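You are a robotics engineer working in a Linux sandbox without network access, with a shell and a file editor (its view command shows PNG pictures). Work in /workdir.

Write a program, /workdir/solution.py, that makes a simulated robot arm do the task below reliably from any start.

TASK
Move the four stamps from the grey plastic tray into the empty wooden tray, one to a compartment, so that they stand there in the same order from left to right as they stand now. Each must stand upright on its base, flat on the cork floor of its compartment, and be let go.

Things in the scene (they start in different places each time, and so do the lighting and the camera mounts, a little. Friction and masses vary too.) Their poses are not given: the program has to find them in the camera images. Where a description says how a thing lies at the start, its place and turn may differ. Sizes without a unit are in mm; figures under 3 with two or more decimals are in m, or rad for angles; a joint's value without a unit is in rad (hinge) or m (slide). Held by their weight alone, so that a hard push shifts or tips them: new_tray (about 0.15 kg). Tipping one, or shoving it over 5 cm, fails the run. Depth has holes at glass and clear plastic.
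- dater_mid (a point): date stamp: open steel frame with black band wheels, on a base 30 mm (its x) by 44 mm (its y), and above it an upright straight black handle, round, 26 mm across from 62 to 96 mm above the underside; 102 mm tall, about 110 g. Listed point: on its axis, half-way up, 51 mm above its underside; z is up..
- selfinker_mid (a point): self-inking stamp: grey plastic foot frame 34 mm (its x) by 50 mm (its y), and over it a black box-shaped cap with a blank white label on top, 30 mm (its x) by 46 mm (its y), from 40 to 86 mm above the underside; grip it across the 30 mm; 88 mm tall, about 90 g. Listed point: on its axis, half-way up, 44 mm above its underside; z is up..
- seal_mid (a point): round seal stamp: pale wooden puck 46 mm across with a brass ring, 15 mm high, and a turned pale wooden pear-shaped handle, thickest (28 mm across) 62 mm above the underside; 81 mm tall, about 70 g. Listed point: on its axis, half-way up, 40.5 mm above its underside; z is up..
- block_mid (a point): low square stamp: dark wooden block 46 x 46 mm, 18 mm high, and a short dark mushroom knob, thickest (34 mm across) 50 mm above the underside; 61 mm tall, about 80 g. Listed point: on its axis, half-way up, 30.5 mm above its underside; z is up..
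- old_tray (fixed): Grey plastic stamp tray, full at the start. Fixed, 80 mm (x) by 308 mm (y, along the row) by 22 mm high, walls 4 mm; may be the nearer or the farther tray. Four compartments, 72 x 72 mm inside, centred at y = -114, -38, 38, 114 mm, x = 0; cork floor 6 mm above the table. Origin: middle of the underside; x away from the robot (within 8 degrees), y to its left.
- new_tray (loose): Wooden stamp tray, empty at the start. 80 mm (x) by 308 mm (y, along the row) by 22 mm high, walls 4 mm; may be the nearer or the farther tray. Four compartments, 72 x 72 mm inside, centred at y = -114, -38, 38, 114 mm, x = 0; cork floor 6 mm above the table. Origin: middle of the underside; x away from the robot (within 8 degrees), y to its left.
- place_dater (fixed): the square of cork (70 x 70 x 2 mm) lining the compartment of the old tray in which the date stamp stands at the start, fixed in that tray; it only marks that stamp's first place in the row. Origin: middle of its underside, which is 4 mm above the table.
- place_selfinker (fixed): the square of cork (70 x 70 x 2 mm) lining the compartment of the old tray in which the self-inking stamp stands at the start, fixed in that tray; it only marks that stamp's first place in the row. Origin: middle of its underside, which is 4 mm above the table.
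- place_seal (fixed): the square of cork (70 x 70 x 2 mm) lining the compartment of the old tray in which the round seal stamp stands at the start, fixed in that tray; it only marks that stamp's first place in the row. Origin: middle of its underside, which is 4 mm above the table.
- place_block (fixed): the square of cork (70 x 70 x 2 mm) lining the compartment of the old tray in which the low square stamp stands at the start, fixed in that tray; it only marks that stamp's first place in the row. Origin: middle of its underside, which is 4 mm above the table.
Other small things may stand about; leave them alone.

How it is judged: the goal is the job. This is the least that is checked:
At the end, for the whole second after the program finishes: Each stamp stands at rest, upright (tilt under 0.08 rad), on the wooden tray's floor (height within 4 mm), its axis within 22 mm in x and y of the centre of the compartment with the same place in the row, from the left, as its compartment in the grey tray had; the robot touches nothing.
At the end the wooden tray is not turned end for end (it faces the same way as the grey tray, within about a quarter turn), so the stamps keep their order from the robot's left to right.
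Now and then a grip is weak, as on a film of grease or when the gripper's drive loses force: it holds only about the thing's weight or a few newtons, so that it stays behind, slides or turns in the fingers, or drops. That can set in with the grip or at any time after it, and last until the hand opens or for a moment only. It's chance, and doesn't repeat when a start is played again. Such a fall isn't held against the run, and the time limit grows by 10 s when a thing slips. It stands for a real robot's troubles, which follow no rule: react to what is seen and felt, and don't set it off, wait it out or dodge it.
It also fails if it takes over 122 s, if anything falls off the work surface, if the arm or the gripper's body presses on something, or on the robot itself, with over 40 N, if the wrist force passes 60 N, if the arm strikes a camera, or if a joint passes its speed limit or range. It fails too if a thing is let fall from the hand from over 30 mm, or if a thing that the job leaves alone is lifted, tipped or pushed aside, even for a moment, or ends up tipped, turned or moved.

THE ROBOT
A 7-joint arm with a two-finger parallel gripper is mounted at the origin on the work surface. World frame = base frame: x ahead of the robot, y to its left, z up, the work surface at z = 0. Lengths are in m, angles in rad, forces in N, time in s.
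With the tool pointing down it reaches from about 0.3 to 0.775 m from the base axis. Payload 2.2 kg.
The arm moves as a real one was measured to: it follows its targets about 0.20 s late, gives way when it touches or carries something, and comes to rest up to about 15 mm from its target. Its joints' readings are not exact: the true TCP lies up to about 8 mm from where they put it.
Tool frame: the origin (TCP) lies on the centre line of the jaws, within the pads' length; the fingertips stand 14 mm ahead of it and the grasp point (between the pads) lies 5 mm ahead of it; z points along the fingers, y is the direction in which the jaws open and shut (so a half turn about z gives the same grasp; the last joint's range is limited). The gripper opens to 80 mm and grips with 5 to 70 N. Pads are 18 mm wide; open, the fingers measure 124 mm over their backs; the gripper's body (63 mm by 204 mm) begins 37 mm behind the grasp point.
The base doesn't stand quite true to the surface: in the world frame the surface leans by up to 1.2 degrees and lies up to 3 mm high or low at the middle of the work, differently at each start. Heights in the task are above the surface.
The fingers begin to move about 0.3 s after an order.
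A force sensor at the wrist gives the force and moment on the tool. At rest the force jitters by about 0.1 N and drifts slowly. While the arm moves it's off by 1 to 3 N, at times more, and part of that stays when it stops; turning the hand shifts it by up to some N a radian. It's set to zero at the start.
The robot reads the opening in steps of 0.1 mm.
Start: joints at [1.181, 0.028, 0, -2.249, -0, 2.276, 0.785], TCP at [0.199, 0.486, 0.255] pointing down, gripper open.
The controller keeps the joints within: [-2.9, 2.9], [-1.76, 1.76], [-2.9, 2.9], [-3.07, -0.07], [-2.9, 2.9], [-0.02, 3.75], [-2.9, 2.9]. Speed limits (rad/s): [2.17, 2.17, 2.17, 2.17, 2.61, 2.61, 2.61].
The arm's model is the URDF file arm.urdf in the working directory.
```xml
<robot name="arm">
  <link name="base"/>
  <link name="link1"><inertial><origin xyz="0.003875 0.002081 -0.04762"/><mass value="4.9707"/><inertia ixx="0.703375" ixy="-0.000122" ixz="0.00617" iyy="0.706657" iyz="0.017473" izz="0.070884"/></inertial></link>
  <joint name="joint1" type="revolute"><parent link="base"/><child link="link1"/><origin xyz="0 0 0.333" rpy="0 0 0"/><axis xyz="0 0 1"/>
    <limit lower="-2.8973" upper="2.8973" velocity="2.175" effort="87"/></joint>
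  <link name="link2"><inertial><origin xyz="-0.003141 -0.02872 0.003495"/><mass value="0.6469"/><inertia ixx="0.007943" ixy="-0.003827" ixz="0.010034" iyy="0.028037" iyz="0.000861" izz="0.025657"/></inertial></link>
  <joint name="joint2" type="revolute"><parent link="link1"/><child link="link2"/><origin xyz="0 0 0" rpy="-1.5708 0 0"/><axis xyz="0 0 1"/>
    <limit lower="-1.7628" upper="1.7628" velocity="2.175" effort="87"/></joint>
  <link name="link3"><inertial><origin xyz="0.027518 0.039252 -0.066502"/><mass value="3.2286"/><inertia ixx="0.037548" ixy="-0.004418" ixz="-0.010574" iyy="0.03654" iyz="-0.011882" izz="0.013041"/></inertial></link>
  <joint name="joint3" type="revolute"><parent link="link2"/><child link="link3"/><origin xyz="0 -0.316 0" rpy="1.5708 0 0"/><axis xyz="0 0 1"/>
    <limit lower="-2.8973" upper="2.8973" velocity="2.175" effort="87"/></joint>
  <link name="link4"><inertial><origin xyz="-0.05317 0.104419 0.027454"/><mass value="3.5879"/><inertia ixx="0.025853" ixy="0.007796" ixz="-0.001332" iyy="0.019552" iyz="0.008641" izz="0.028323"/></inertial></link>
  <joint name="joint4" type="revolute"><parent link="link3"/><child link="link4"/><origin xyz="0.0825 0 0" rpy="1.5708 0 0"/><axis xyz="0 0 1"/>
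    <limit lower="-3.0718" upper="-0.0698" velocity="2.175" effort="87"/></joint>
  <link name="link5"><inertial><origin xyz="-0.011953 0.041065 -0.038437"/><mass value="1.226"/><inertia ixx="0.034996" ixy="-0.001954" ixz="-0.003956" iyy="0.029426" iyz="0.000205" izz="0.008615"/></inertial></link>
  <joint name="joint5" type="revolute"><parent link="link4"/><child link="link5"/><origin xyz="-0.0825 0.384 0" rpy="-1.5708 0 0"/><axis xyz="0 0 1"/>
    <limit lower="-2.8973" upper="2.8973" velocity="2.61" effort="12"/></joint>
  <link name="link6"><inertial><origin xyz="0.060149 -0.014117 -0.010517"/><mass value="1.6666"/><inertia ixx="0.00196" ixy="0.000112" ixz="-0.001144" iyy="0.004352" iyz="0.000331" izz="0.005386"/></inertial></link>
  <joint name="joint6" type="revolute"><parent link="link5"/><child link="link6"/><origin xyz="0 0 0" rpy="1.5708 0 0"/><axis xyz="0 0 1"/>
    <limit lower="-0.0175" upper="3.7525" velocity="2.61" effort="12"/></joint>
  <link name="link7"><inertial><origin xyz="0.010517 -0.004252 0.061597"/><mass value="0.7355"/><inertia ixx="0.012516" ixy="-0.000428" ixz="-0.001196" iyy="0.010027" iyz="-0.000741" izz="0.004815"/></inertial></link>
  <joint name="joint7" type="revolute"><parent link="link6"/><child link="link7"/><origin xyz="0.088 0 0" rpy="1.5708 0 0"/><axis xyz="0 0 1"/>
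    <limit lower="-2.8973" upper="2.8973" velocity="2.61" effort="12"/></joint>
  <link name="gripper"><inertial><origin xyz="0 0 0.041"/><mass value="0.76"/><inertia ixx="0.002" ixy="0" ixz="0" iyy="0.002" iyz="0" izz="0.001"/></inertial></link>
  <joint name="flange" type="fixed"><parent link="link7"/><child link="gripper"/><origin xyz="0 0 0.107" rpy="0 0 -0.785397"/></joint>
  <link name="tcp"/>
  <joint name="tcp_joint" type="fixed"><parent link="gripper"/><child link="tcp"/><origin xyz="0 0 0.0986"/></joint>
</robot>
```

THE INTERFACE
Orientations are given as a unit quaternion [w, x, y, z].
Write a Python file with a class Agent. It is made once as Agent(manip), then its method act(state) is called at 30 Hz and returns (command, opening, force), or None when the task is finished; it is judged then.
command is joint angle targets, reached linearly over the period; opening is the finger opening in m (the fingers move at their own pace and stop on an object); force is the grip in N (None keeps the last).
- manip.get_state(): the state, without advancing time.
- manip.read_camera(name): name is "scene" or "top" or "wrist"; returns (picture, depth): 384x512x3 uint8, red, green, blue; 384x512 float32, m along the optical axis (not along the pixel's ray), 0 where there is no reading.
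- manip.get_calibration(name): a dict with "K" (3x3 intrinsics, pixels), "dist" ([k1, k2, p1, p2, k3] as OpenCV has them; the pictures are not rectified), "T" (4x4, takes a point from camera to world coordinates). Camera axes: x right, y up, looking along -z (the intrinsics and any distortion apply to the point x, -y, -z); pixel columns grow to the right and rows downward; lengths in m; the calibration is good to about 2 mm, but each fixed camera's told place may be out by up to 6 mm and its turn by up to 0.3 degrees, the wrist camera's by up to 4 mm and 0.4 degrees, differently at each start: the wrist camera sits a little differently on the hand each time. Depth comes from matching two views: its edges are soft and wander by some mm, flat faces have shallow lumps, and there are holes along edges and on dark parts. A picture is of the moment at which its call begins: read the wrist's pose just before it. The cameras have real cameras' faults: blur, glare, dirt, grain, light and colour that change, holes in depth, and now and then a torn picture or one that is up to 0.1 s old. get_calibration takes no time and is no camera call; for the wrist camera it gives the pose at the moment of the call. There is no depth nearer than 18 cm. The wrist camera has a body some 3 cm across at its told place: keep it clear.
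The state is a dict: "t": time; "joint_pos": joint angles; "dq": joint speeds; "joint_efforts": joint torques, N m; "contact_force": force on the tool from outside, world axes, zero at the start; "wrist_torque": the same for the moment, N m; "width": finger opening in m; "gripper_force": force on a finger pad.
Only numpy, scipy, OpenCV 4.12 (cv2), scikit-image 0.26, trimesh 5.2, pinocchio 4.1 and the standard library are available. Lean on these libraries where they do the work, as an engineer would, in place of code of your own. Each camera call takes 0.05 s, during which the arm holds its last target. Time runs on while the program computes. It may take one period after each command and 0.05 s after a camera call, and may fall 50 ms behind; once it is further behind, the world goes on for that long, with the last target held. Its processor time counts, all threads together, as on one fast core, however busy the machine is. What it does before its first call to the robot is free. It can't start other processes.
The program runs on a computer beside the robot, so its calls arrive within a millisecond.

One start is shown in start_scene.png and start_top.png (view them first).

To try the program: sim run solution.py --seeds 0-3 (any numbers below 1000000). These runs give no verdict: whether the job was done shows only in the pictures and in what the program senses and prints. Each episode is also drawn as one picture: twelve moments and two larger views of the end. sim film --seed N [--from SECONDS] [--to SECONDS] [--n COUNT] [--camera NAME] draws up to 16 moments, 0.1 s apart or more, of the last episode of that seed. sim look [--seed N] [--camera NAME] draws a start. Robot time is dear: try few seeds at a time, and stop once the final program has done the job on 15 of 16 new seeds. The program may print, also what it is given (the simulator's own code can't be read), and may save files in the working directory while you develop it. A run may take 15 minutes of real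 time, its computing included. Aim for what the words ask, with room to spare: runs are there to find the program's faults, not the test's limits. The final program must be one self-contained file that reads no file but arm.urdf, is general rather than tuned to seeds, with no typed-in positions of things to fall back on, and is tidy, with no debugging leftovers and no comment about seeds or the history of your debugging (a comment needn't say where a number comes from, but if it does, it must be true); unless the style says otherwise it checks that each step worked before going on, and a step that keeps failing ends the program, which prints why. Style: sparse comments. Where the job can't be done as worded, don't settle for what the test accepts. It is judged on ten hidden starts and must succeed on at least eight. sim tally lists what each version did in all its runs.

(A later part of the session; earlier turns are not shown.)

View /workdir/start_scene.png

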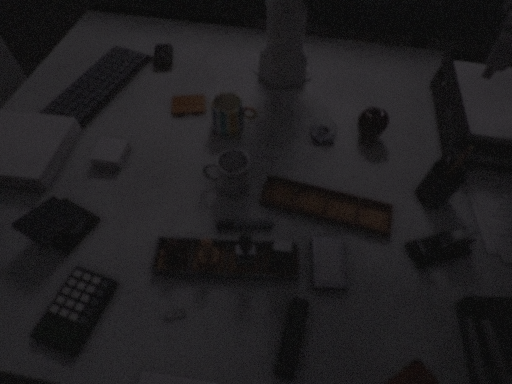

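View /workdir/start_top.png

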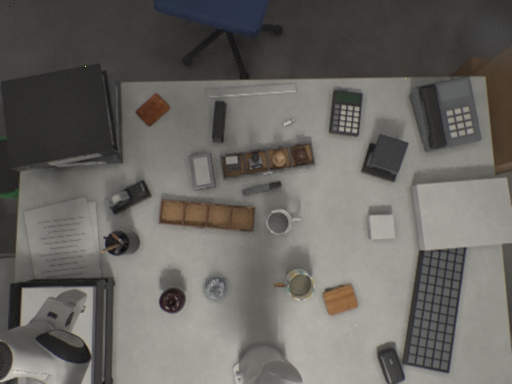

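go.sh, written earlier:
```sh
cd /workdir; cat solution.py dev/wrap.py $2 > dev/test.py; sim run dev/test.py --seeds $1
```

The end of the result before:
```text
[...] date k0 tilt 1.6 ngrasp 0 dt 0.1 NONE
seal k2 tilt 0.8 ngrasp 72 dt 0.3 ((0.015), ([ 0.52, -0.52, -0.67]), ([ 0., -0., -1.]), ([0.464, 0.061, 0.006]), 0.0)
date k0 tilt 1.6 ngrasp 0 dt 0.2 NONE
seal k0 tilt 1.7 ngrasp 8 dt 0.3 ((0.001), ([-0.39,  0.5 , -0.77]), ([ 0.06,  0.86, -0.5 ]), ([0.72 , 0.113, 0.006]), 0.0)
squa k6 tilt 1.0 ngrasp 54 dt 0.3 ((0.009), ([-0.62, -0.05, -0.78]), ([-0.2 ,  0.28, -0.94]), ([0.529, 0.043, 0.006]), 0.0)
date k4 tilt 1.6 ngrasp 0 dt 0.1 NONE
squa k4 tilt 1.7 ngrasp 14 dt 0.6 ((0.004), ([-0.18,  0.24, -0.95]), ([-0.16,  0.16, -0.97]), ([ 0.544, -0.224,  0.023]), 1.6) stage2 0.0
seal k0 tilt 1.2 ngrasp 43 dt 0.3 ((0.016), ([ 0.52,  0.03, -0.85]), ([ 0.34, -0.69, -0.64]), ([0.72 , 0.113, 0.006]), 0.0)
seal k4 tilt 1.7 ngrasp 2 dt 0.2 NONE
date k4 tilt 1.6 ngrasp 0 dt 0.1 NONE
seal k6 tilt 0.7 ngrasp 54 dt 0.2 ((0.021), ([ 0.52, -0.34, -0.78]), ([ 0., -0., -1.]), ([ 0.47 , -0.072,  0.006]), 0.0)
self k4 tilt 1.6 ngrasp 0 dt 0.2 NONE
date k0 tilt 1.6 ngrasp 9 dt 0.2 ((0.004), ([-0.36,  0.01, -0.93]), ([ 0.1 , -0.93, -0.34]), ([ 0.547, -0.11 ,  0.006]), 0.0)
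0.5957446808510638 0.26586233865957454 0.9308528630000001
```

```bash
cd /workdir; cat > dev/drop.py <<'E'
_B2=Agent
class Agent(_B2):
    drop_at=None; n=0; k=0
    def carry(s,x,p):
        if x.tries==1 and s.state['t']<80:
            s.k+=1; s.len=6 if s.k==2 else 1
            u=np.random.default_rng().uniform(.05,.65); s.drop_at=(s.aim()[:2,3],u*np.linalg.norm((p.path(1)-p.path(0))[:2,3])); s.P('will loosen',s.len,'at %.2f'%u)
        yield from super().carry(x,p)
    def set_down(s,g):
        s.P('inhand',(np.linalg.inv(s.grip.first)@s.grip.held)[:3,3].round(3),'%.2f'%angle_between(s.grip.first,s.grip.held))
        return (yield from super().set_down(g))
    def act(s,st):
        r=super().act(st)
        if r and s.drop_at and np.linalg.norm(s.aim()[:2,3]-s.drop_at[0])>s.drop_at[1]*.7: s.drop_at=None; s.n=s.len; s.w=st['width']
        if r and s.n>0: s.n-=1; r=(r[0],s.w+.005,r[2])
        return r
E
bash dev/go.sh 11-14 dev/drop.py | sed 's/array//g'
```

```text
seed 11: ran (101.37 s, 1.34 s of it while the program computed)
  peaks (forces smoothed over 0.04 s; joint_speed as a share of its limit): {'wrist_N': 4.82, 'joint_speed': 0.69}
  printed:
    [8.1] trays [ 0.447 -0.052] [0.666 0.095] coarse err [-9.  2.] [-12.  11.] cam [ 3.9 -2.5  0. ] twist 0.041 ['self', 'seal', 'date', 'squa']
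    [10.0] look self moved [-1.2  2.1  0. ] tilt 0.00 home [-197.8 -175.    -0. ] tray moved [0. 0.]
    [10.0] plan room 0.030 lift 0.042 yaw 92 z
    [14.7] will loosen 1 at 0.28
    16.2 s, self-inking stamp: it slipped from the fingers
    [21.6] search (([0.556, 0.126, 0.015]), ([ 0.96, -0.05,  0.29]))
    [22.1] search (([0.557, 0.126, 0.015]), ([ 0.95, -0.05,  0.29]))
    [23.6] search (([0.557, 0.126, 0.014]), ([ 0.95, -0.05,  0.3 ]))
    [23.6] look self moved [  9.    6.4 -33.7] tilt 1.27 home [-112.7 -102.2    8.5] tray moved [0. 0.]
    [23.6] plan room 0.008 lift 0.065 yaw -4 z [-0.61  0.02 -0.79] [ 0.57 -0.07 -0.82] [0.682 0.213 0.006]
    23.6 s, self-inking stamp: it has fallen over
    [34.5] inhand [-0.  0.  0.] 0.00
    [36.1] down 6.2 w0 45.7 w 45.7
    [42.9] look self moved [ 4.9 -6.7  0.3] tilt 0.00 home [ 4.2 -7.  -0. ] tray moved [0.  1.1]
    [45.7] look seal moved [-0.6  2.7  0. ] tilt 0.00 home [-197.6 -185.5   -0. ] tray moved [0. 0.]
    [45.7] plan room 0.018 lift 0.034 yaw 82 z
    [50.4] will loosen 6 at 0.26
    52.0 s, seal stamp: it slipped from the fingers
    [57.4] search (([0.544, 0.039, 0.   ]), ([0., 0., 1.]))
    [57.8] search (([0.544, 0.039, 0.   ]), ([0., 0., 1.]))
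    [57.8] look seal moved [-21.3 -25.3 -40.8] tilt 0.00 home [-114.5 -115.9   -5.5] tray moved [0. 0.]
    [57.8] plan room 0.018 lift 0.040 yaw 82 z
    [64.4] inhand [0. 0. 0.] 0.00
    [66.1] down 0.4 w0 26.4 w 26.4
    [68.6] look seal moved [ 3.2 -0.7  0.8] tilt 0.00 home [ 3.3  0.  -0. ] tray moved [ 0.2 -0.3]
    [71.3] look date moved [-0.2  0.6  0. ] tilt 0.00 home [-203.7 -175.3   -0. ] tray moved [0. 0.]
    [71.3] plan room 0.030 lift 0.042 yaw 71 z
    [75.8] will loosen 1 at 0.08
    78.7 s, date stamp: it shifted in the fingers
    [78.7] inhand [ 0.    0.   -0.01] 0.00
    [80.4] down 0.0 w0 24.9 w 24.9
    [82.8] look date moved [ 1.2 -1.7  0.2] tilt 0.00 home [ 0.5 -1.6 -0. ] tray moved [0.9 0. ]
    [85.3] look squa moved [ 0.4 -0.8  0. ] tilt 0.00 home [-197.1 -183.8   -0. ] tray moved [0. 0.]
    [85.3] plan room 0.013 lift 0.034 yaw 73 z
    [93.4] inhand [ 0. -0.  0.] 0.00
    [95.3] down -1.2 w0 32.3 w 32.3
    [97.8] look squa moved [ 2.4 -0.8 -0.7] tilt 0.00 home [ 1.2  0.5 -0. ] tray moved [ 0.6 -1. ]
    All four stamps stand in the wooden tray at 100.0 s.
    dump 910489
seed 12: ran (52.12 s, 1.57 s of it while the program computed)
  peaks (forces smoothed over 0.04 s; joint_speed as a share of its limit): {'wrist_N': 2.58, 'joint_speed': 0.68}
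  printed:
    [7.5] trays [ 0.632 -0.061] [ 0.434 -0.084] coarse err [-6.  7.] [-8.  6.] cam [-0.3  0.4  0. ] twist 0.028 ['seal', 'squa', 'date', 'self']
    [9.3] look self moved [-0.8  0.3  0. ] tilt 0.00 home [190.1  13.   -0. ] tray moved [0. 0.]
    [9.3] plan room 0.025 lift 0.042 yaw 98 z
    [13.9] will loosen 1 at 0.30
    15.2 s, self-inking stamp: it slipped from the fingers
    [20.0] search (([ 0.524, -0.336,  0.021]), ([0.05, 1.  , 0.06]))
    [21.7] search (([ 0.526, -0.25 ,  0.026]), ([ 0.  , -1.  , -0.04]))
    [22.1] search (([ 0.525, -0.25 ,  0.025]), ([ 0.01, -1.  , -0.03]))
    [22.1] look self moved [-18.  -65.6 -22. ] tilt 1.60 home [ 80.2 -58.5  19.4] tray moved [0. 0.]
    22.1 s, self-inking stamp: no clear way to move it yet
    [24.3] look date moved [-0.3  1.   0. ] tilt 0.00 home [193.5   4.   -0. ] tray moved [0. 0.]
    [24.3] plan room 0.030 lift 0.042 yaw 103 z
    [29.0] will loosen 6 at 0.06
    30.2 s, date stamp: it slipped from the fingers
    [35.5] search (([ 0.57 , -0.108,  0.014]), ([-0.97,  0.26, -0.02]))
    [36.0] search (([ 0.57 , -0.108,  0.015]), ([-0.97,  0.26, -0.02]))
    [36.0] look date moved [ 16.3   4.1 -35. ] tilt 1.59 home [142.    2.6   8.6] tray moved [0. 0.]
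    [36.0] plan room 0.007 lift 0.065 yaw 165 z [ 0.19 -0.05 -0.98] [-0.51  0.84 -0.17] [ 0.538 -0.078  0.   ]
    36.0 s, date stamp: it has fallen over
    47.0 s, date stamp: it shifted in the fingers
    [47.0] inhand [-0.015 -0.     0.003] 0.20
    [50.0] down -5.2 w0 24.5 w 24.5
    Stopped at 50.8 s: a move lies beyond the arm's reach
    dump 918297
seed 13: ran (127.01 s, 3.62 s of it while the program computed)
  peaks (forces smoothed over 0.04 s; joint_speed as a share of its limit): {'wrist_N': 5.83, 'joint_speed': 0.68}
  printed:
    [8.8] trays [0.648 0.08 ] [0.507 0.016] coarse err [-10.  10.] [-9. 10.] cam [-0.1 -3.6  0. ] twist 0.027 ['squa', 'seal', 'self', 'date']
    [10.6] look date moved [-1.7 -0.2  0. ] tilt 0.00 home [130.2  83.7  -0. ] tray moved [0. 0.]
    [10.6] plan room 0.030 lift 0.042 yaw 75 z
    [15.3] will loosen 1 at 0.32
    16.9 s, date stamp: it shifted in the fingers
    [16.9] inhand [ 0.     0.003 -0.01 ] 0.04
    [18.6] down 0.8 w0 24.9 w 24.7
    [21.7] look date moved [-1.9 -3.1 -2.4] tilt 0.00 home [ 0.4 -3.  -0. ] tray moved [-2.1  0. ]
    [23.8] look self moved [-1.6  1.2  0. ] tilt 0.00 home [128.7  83.8  -0. ] tray moved [0. 0.]
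    [23.8] plan room 0.030 lift 0.042 yaw 88 z
    [28.5] inhand [-0. -0.  0.] 0.00
    [30.6] down -4.6 w0 29.9 w 30.0
    30.6 s, self-inking stamp: the grip was weak, so it was put back
    [33.4] look self moved [ 2.5 -0.1  0. ] tilt 0.00 home [131.3  84.1  -0. ] tray moved [0. 0.]
    [33.4] plan room 0.030 lift 0.042 yaw 87 z
    [39.6] inhand [0. 0. 0.] 0.00
    [41.5] down 0.4 w0 29.9 w 29.9
    [44.3] look self moved [ 0.5  0.2 -0.8] tilt 0.00 home [ 0.1 -0.3 -0. ] tray moved [0.3 0.6]
    [46.4] look seal moved [-1.4  1.2  0. ] tilt 0.00 home [129.1  77.7  -0. ] tray moved [0. 0.]
    [46.4] plan room 0.025 lift 0.034 yaw 82 z
    [51.0] will loosen 6 at 0.41
    52.4 s, seal stamp: it slipped from the fingers
    [56.4] search (([0.516, 0.063, 0.03 ]), ([-0.99,  0.05,  0.09]))
    [58.0] search (([0.516, 0.064, 0.029]), ([-1.  ,  0.04,  0.09]))
    [58.0] look seal moved [-13.9   4.2 -13.7] tilt 1.48 home [ 3.1  9.5 23.4] tray moved [-0.1  0.4]
    [58.0] plan room 0.008 lift 0.065 yaw 178 z [ 0.42 -0.02 -0.91] [ 0.55  0.   -0.83] [0.55  0.23  0.023]
    58.0 s, seal stamp: it has fallen over
    [68.4] inhand [0. 0. 0.] 0.00
    [70.5] down 0.5 w0 25.9 w 25.9
    [76.4] search (([0.549, 0.23 , 0.026]), ([-0.98, -0.04, -0.18]))
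    [76.8] search (([0.549, 0.23 , 0.026]), ([-0.98, -0.04, -0.18]))
    [76.8] look seal moved [-1.9 -0.3  2.5] tilt 1.75 home [ 10.6 176.3  19.9] tray moved [0.9 1.7]
    [76.8] plan room 0.009 lift 0.065 yaw -178 z [ 0.5   0.02 -0.86] [ 0.4  -0.   -0.92] [0.55  0.23  0.023]
    76.8 s, seal stamp: it has fallen over
    [85.9] inhand [-0. -0.  0.] 0.00
    [88.1] down -1.0 w0 25.7 w 25.7
    [92.4] search (([0.547, 0.226, 0.026]), ([-0.98, -0.03, -0.18]))
    [92.8] search (([0.548, 0.227, 0.026]), ([-0.98, -0.04, -0.17]))
    [92.8] look seal moved [-2.5 -3.4  2.3] tilt 1.75 home [ 11.2 173.   19.6] tray moved [0.4 0. ]
    [92.8] plan room 0.008 lift 0.065 yaw -178 z [ 0.5   0.02 -0.87] [ 0.4   0.   -0.92] [0.55  0.23  0.023]
    92.8 s, seal stamp: it has fallen over
    [101.8] inhand [-0.  0.  0.] 0.00
    [104.1] down -1.6 w0 25.7 w 25.7
    [108.4] search (([0.548, 0.227, 0.026]), ([-0.98, -0.04, -0.18]))
    [108.8] search (([0.548, 0.227, 0.026]), ([-0.98, -0.03, -0.18]))
    [108.8] look seal moved [-2.4 -3.5  2.6] tilt 1.75 home [ 11.4 173.1  20. ] tray moved [ 0.1 -0.2]
    [108.8] plan room 0.008 lift 0.065 yaw -178 z [ 0.51  0.01 -0.86] [ 0.4   0.   -0.92] [0.55  0.23  0.023]
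    108.8 s, seal stamp: it has fallen over
    [118.2] inhand [-0.  0. -0.] 0.00
    [120.5] down -1.5 w0 25.7 w 25.7
    [124.8] search (([0.548, 0.227, 0.026]), ([-0.98, -0.03, -0.18]))
    [125.2] search (([0.547, 0.227, 0.026]), ([-0.98, -0.03, -0.18]))
    [125.2] look seal moved [-3.1 -3.4  2.4] tilt 1.75 home [  9.8 173.1  19.8] tray moved [-0.8  0.2]
    Stopped at 125.2 s: the seal stamp could not be placed in 5 tries
    dump 953609
seed 14: ran (71.27 s, 1.18 s of it while the program computed)
  peaks (forces smoothed over 0.04 s; joint_speed as a share of its limit): {'wrist_N': 5.16, 'joint_speed': 0.68}
  printed:
    [7.2] trays [ 0.661 -0.002] [ 0.474 -0.03 ] coarse err [-7. 12.] [-12.  12.] cam [ 2.2 -1.3  0. ] twist 0.030 ['squa', 'self', 'seal', 'date']
    [9.1] look date moved [-1.1 -0.5  0. ] tilt 0.00 home [195.9  14.6  -0. ] tray moved [0. 0.]
    [9.1] plan room 0.030 lift 0.042 yaw 105 z
    13.3 s, date stamp: it slipped from the fingers
    [16.4] look date moved [0.3 0.1 0. ] tilt 0.00 home [196.2  14.7  -0. ] tray moved [0. 0.]
    [16.4] plan room 0.030 lift 0.042 yaw 105 z
    [23.1] inhand [-0.  0.  0.] 0.00
    [25.0] down -0.8 w0 25.0 w 24.9
    [27.5] look date moved [ 0.8  0.6 -1.1] tilt 0.00 home [ 1.7  0.5 -0. ] tray moved [-2.5 -0.2]
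    [29.6] look seal moved [-1.1  0.6  0. ] tilt 0.00 home [189.1  20.4  -0. ] tray moved [0. 0.]
    [29.6] plan room 0.026 lift 0.034 yaw 93 z
    [34.1] will loosen 1 at 0.25
    35.4 s, seal stamp: it slipped from the fingers
    [40.3] search (([ 0.571, -0.017,  0.026]), ([ 0.3 ,  0.94, -0.17]))
    [41.7] search (([ 0.571, -0.016,  0.026]), ([ 0.29,  0.94, -0.18]))
    [41.7] look seal moved [ -0.4  34.5 -15.8] tilt 1.75 home [99.4 45.6 19.8] tray moved [0. 0.]
    41.7 s, seal stamp: no clear way to move it yet
    [43.1] look self moved [-1.1  1.   0. ] tilt 0.00 home [190.5  23.7  -0. ] tray moved [0. 0.]
    [43.1] plan room 0.030 lift 0.057 yaw 107 z
    [47.8] will loosen 6 at 0.07
    49.0 s, self-inking stamp: it slipped from the fingers
    [53.9] search (([0.609, 0.065, 0.03 ]), ([-0.98, -0.17, -0.06]))
    [54.3] search (([0.609, 0.065, 0.03 ]), ([-0.99, -0.16, -0.06]))
    [54.3] look self moved [ 29.4  36.5 -35.2] tilt 1.63 home [143.8  46.1  24.1] tray moved [0. 0.]
    54.3 s, self-inking stamp: no clear way to move it yet
    [56.0] look squa moved [-0.7  2.   0. ] tilt 0.00 home [190.7  11.9  -0. ] tray moved [0. 0.]
    [56.0] plan room 0.020 lift 0.049 yaw 87 z
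    [60.7] will loosen 1 at 0.33
    [62.7] inhand [ 0. -0.  0.] 0.00
    [64.4] down 5.5 w0 32.3 w 32.3
    [66.9] look squa moved [ 0.4  0.6 -0.9] tilt 0.00 home [-2.2 -1.  -0. ] tray moved [1.  1.6]
    [68.5] search (([ 0.576, -0.018,  0.025]), ([ 0.29,  0.95, -0.14]))
    [68.5] look seal moved [ 5.5 -2.2 -0.7] tilt 1.71 home [104.8  41.3  19.1] tray moved [0. 0.]
    68.5 s, seal stamp: no clear way to move it yet
    [69.8] search (([0.61 , 0.065, 0.03 ]), ([-0.98, -0.17, -0.06]))
    [69.8] look self moved [ 1.   0.7 -0. ] tilt 1.63 home [142.5  47.2  24.1] tray moved [0. 0.]
    69.8 s, self-inking stamp: no clear way to move it yet
    Stopped at 69.8 s: the hand has no room to move the seal stamp, self-inking stamp
    dump 933533
seed 11 drawn, picture: /workdir/pics/film_27_11.png
seed 12 drawn, picture: /workdir/pics/film_27_12.png
seed 13 drawn, picture: /workdir/pics/film_27_13.png
seed 14 drawn, picture: /workdir/pics/film_27_14.png
4 run
```

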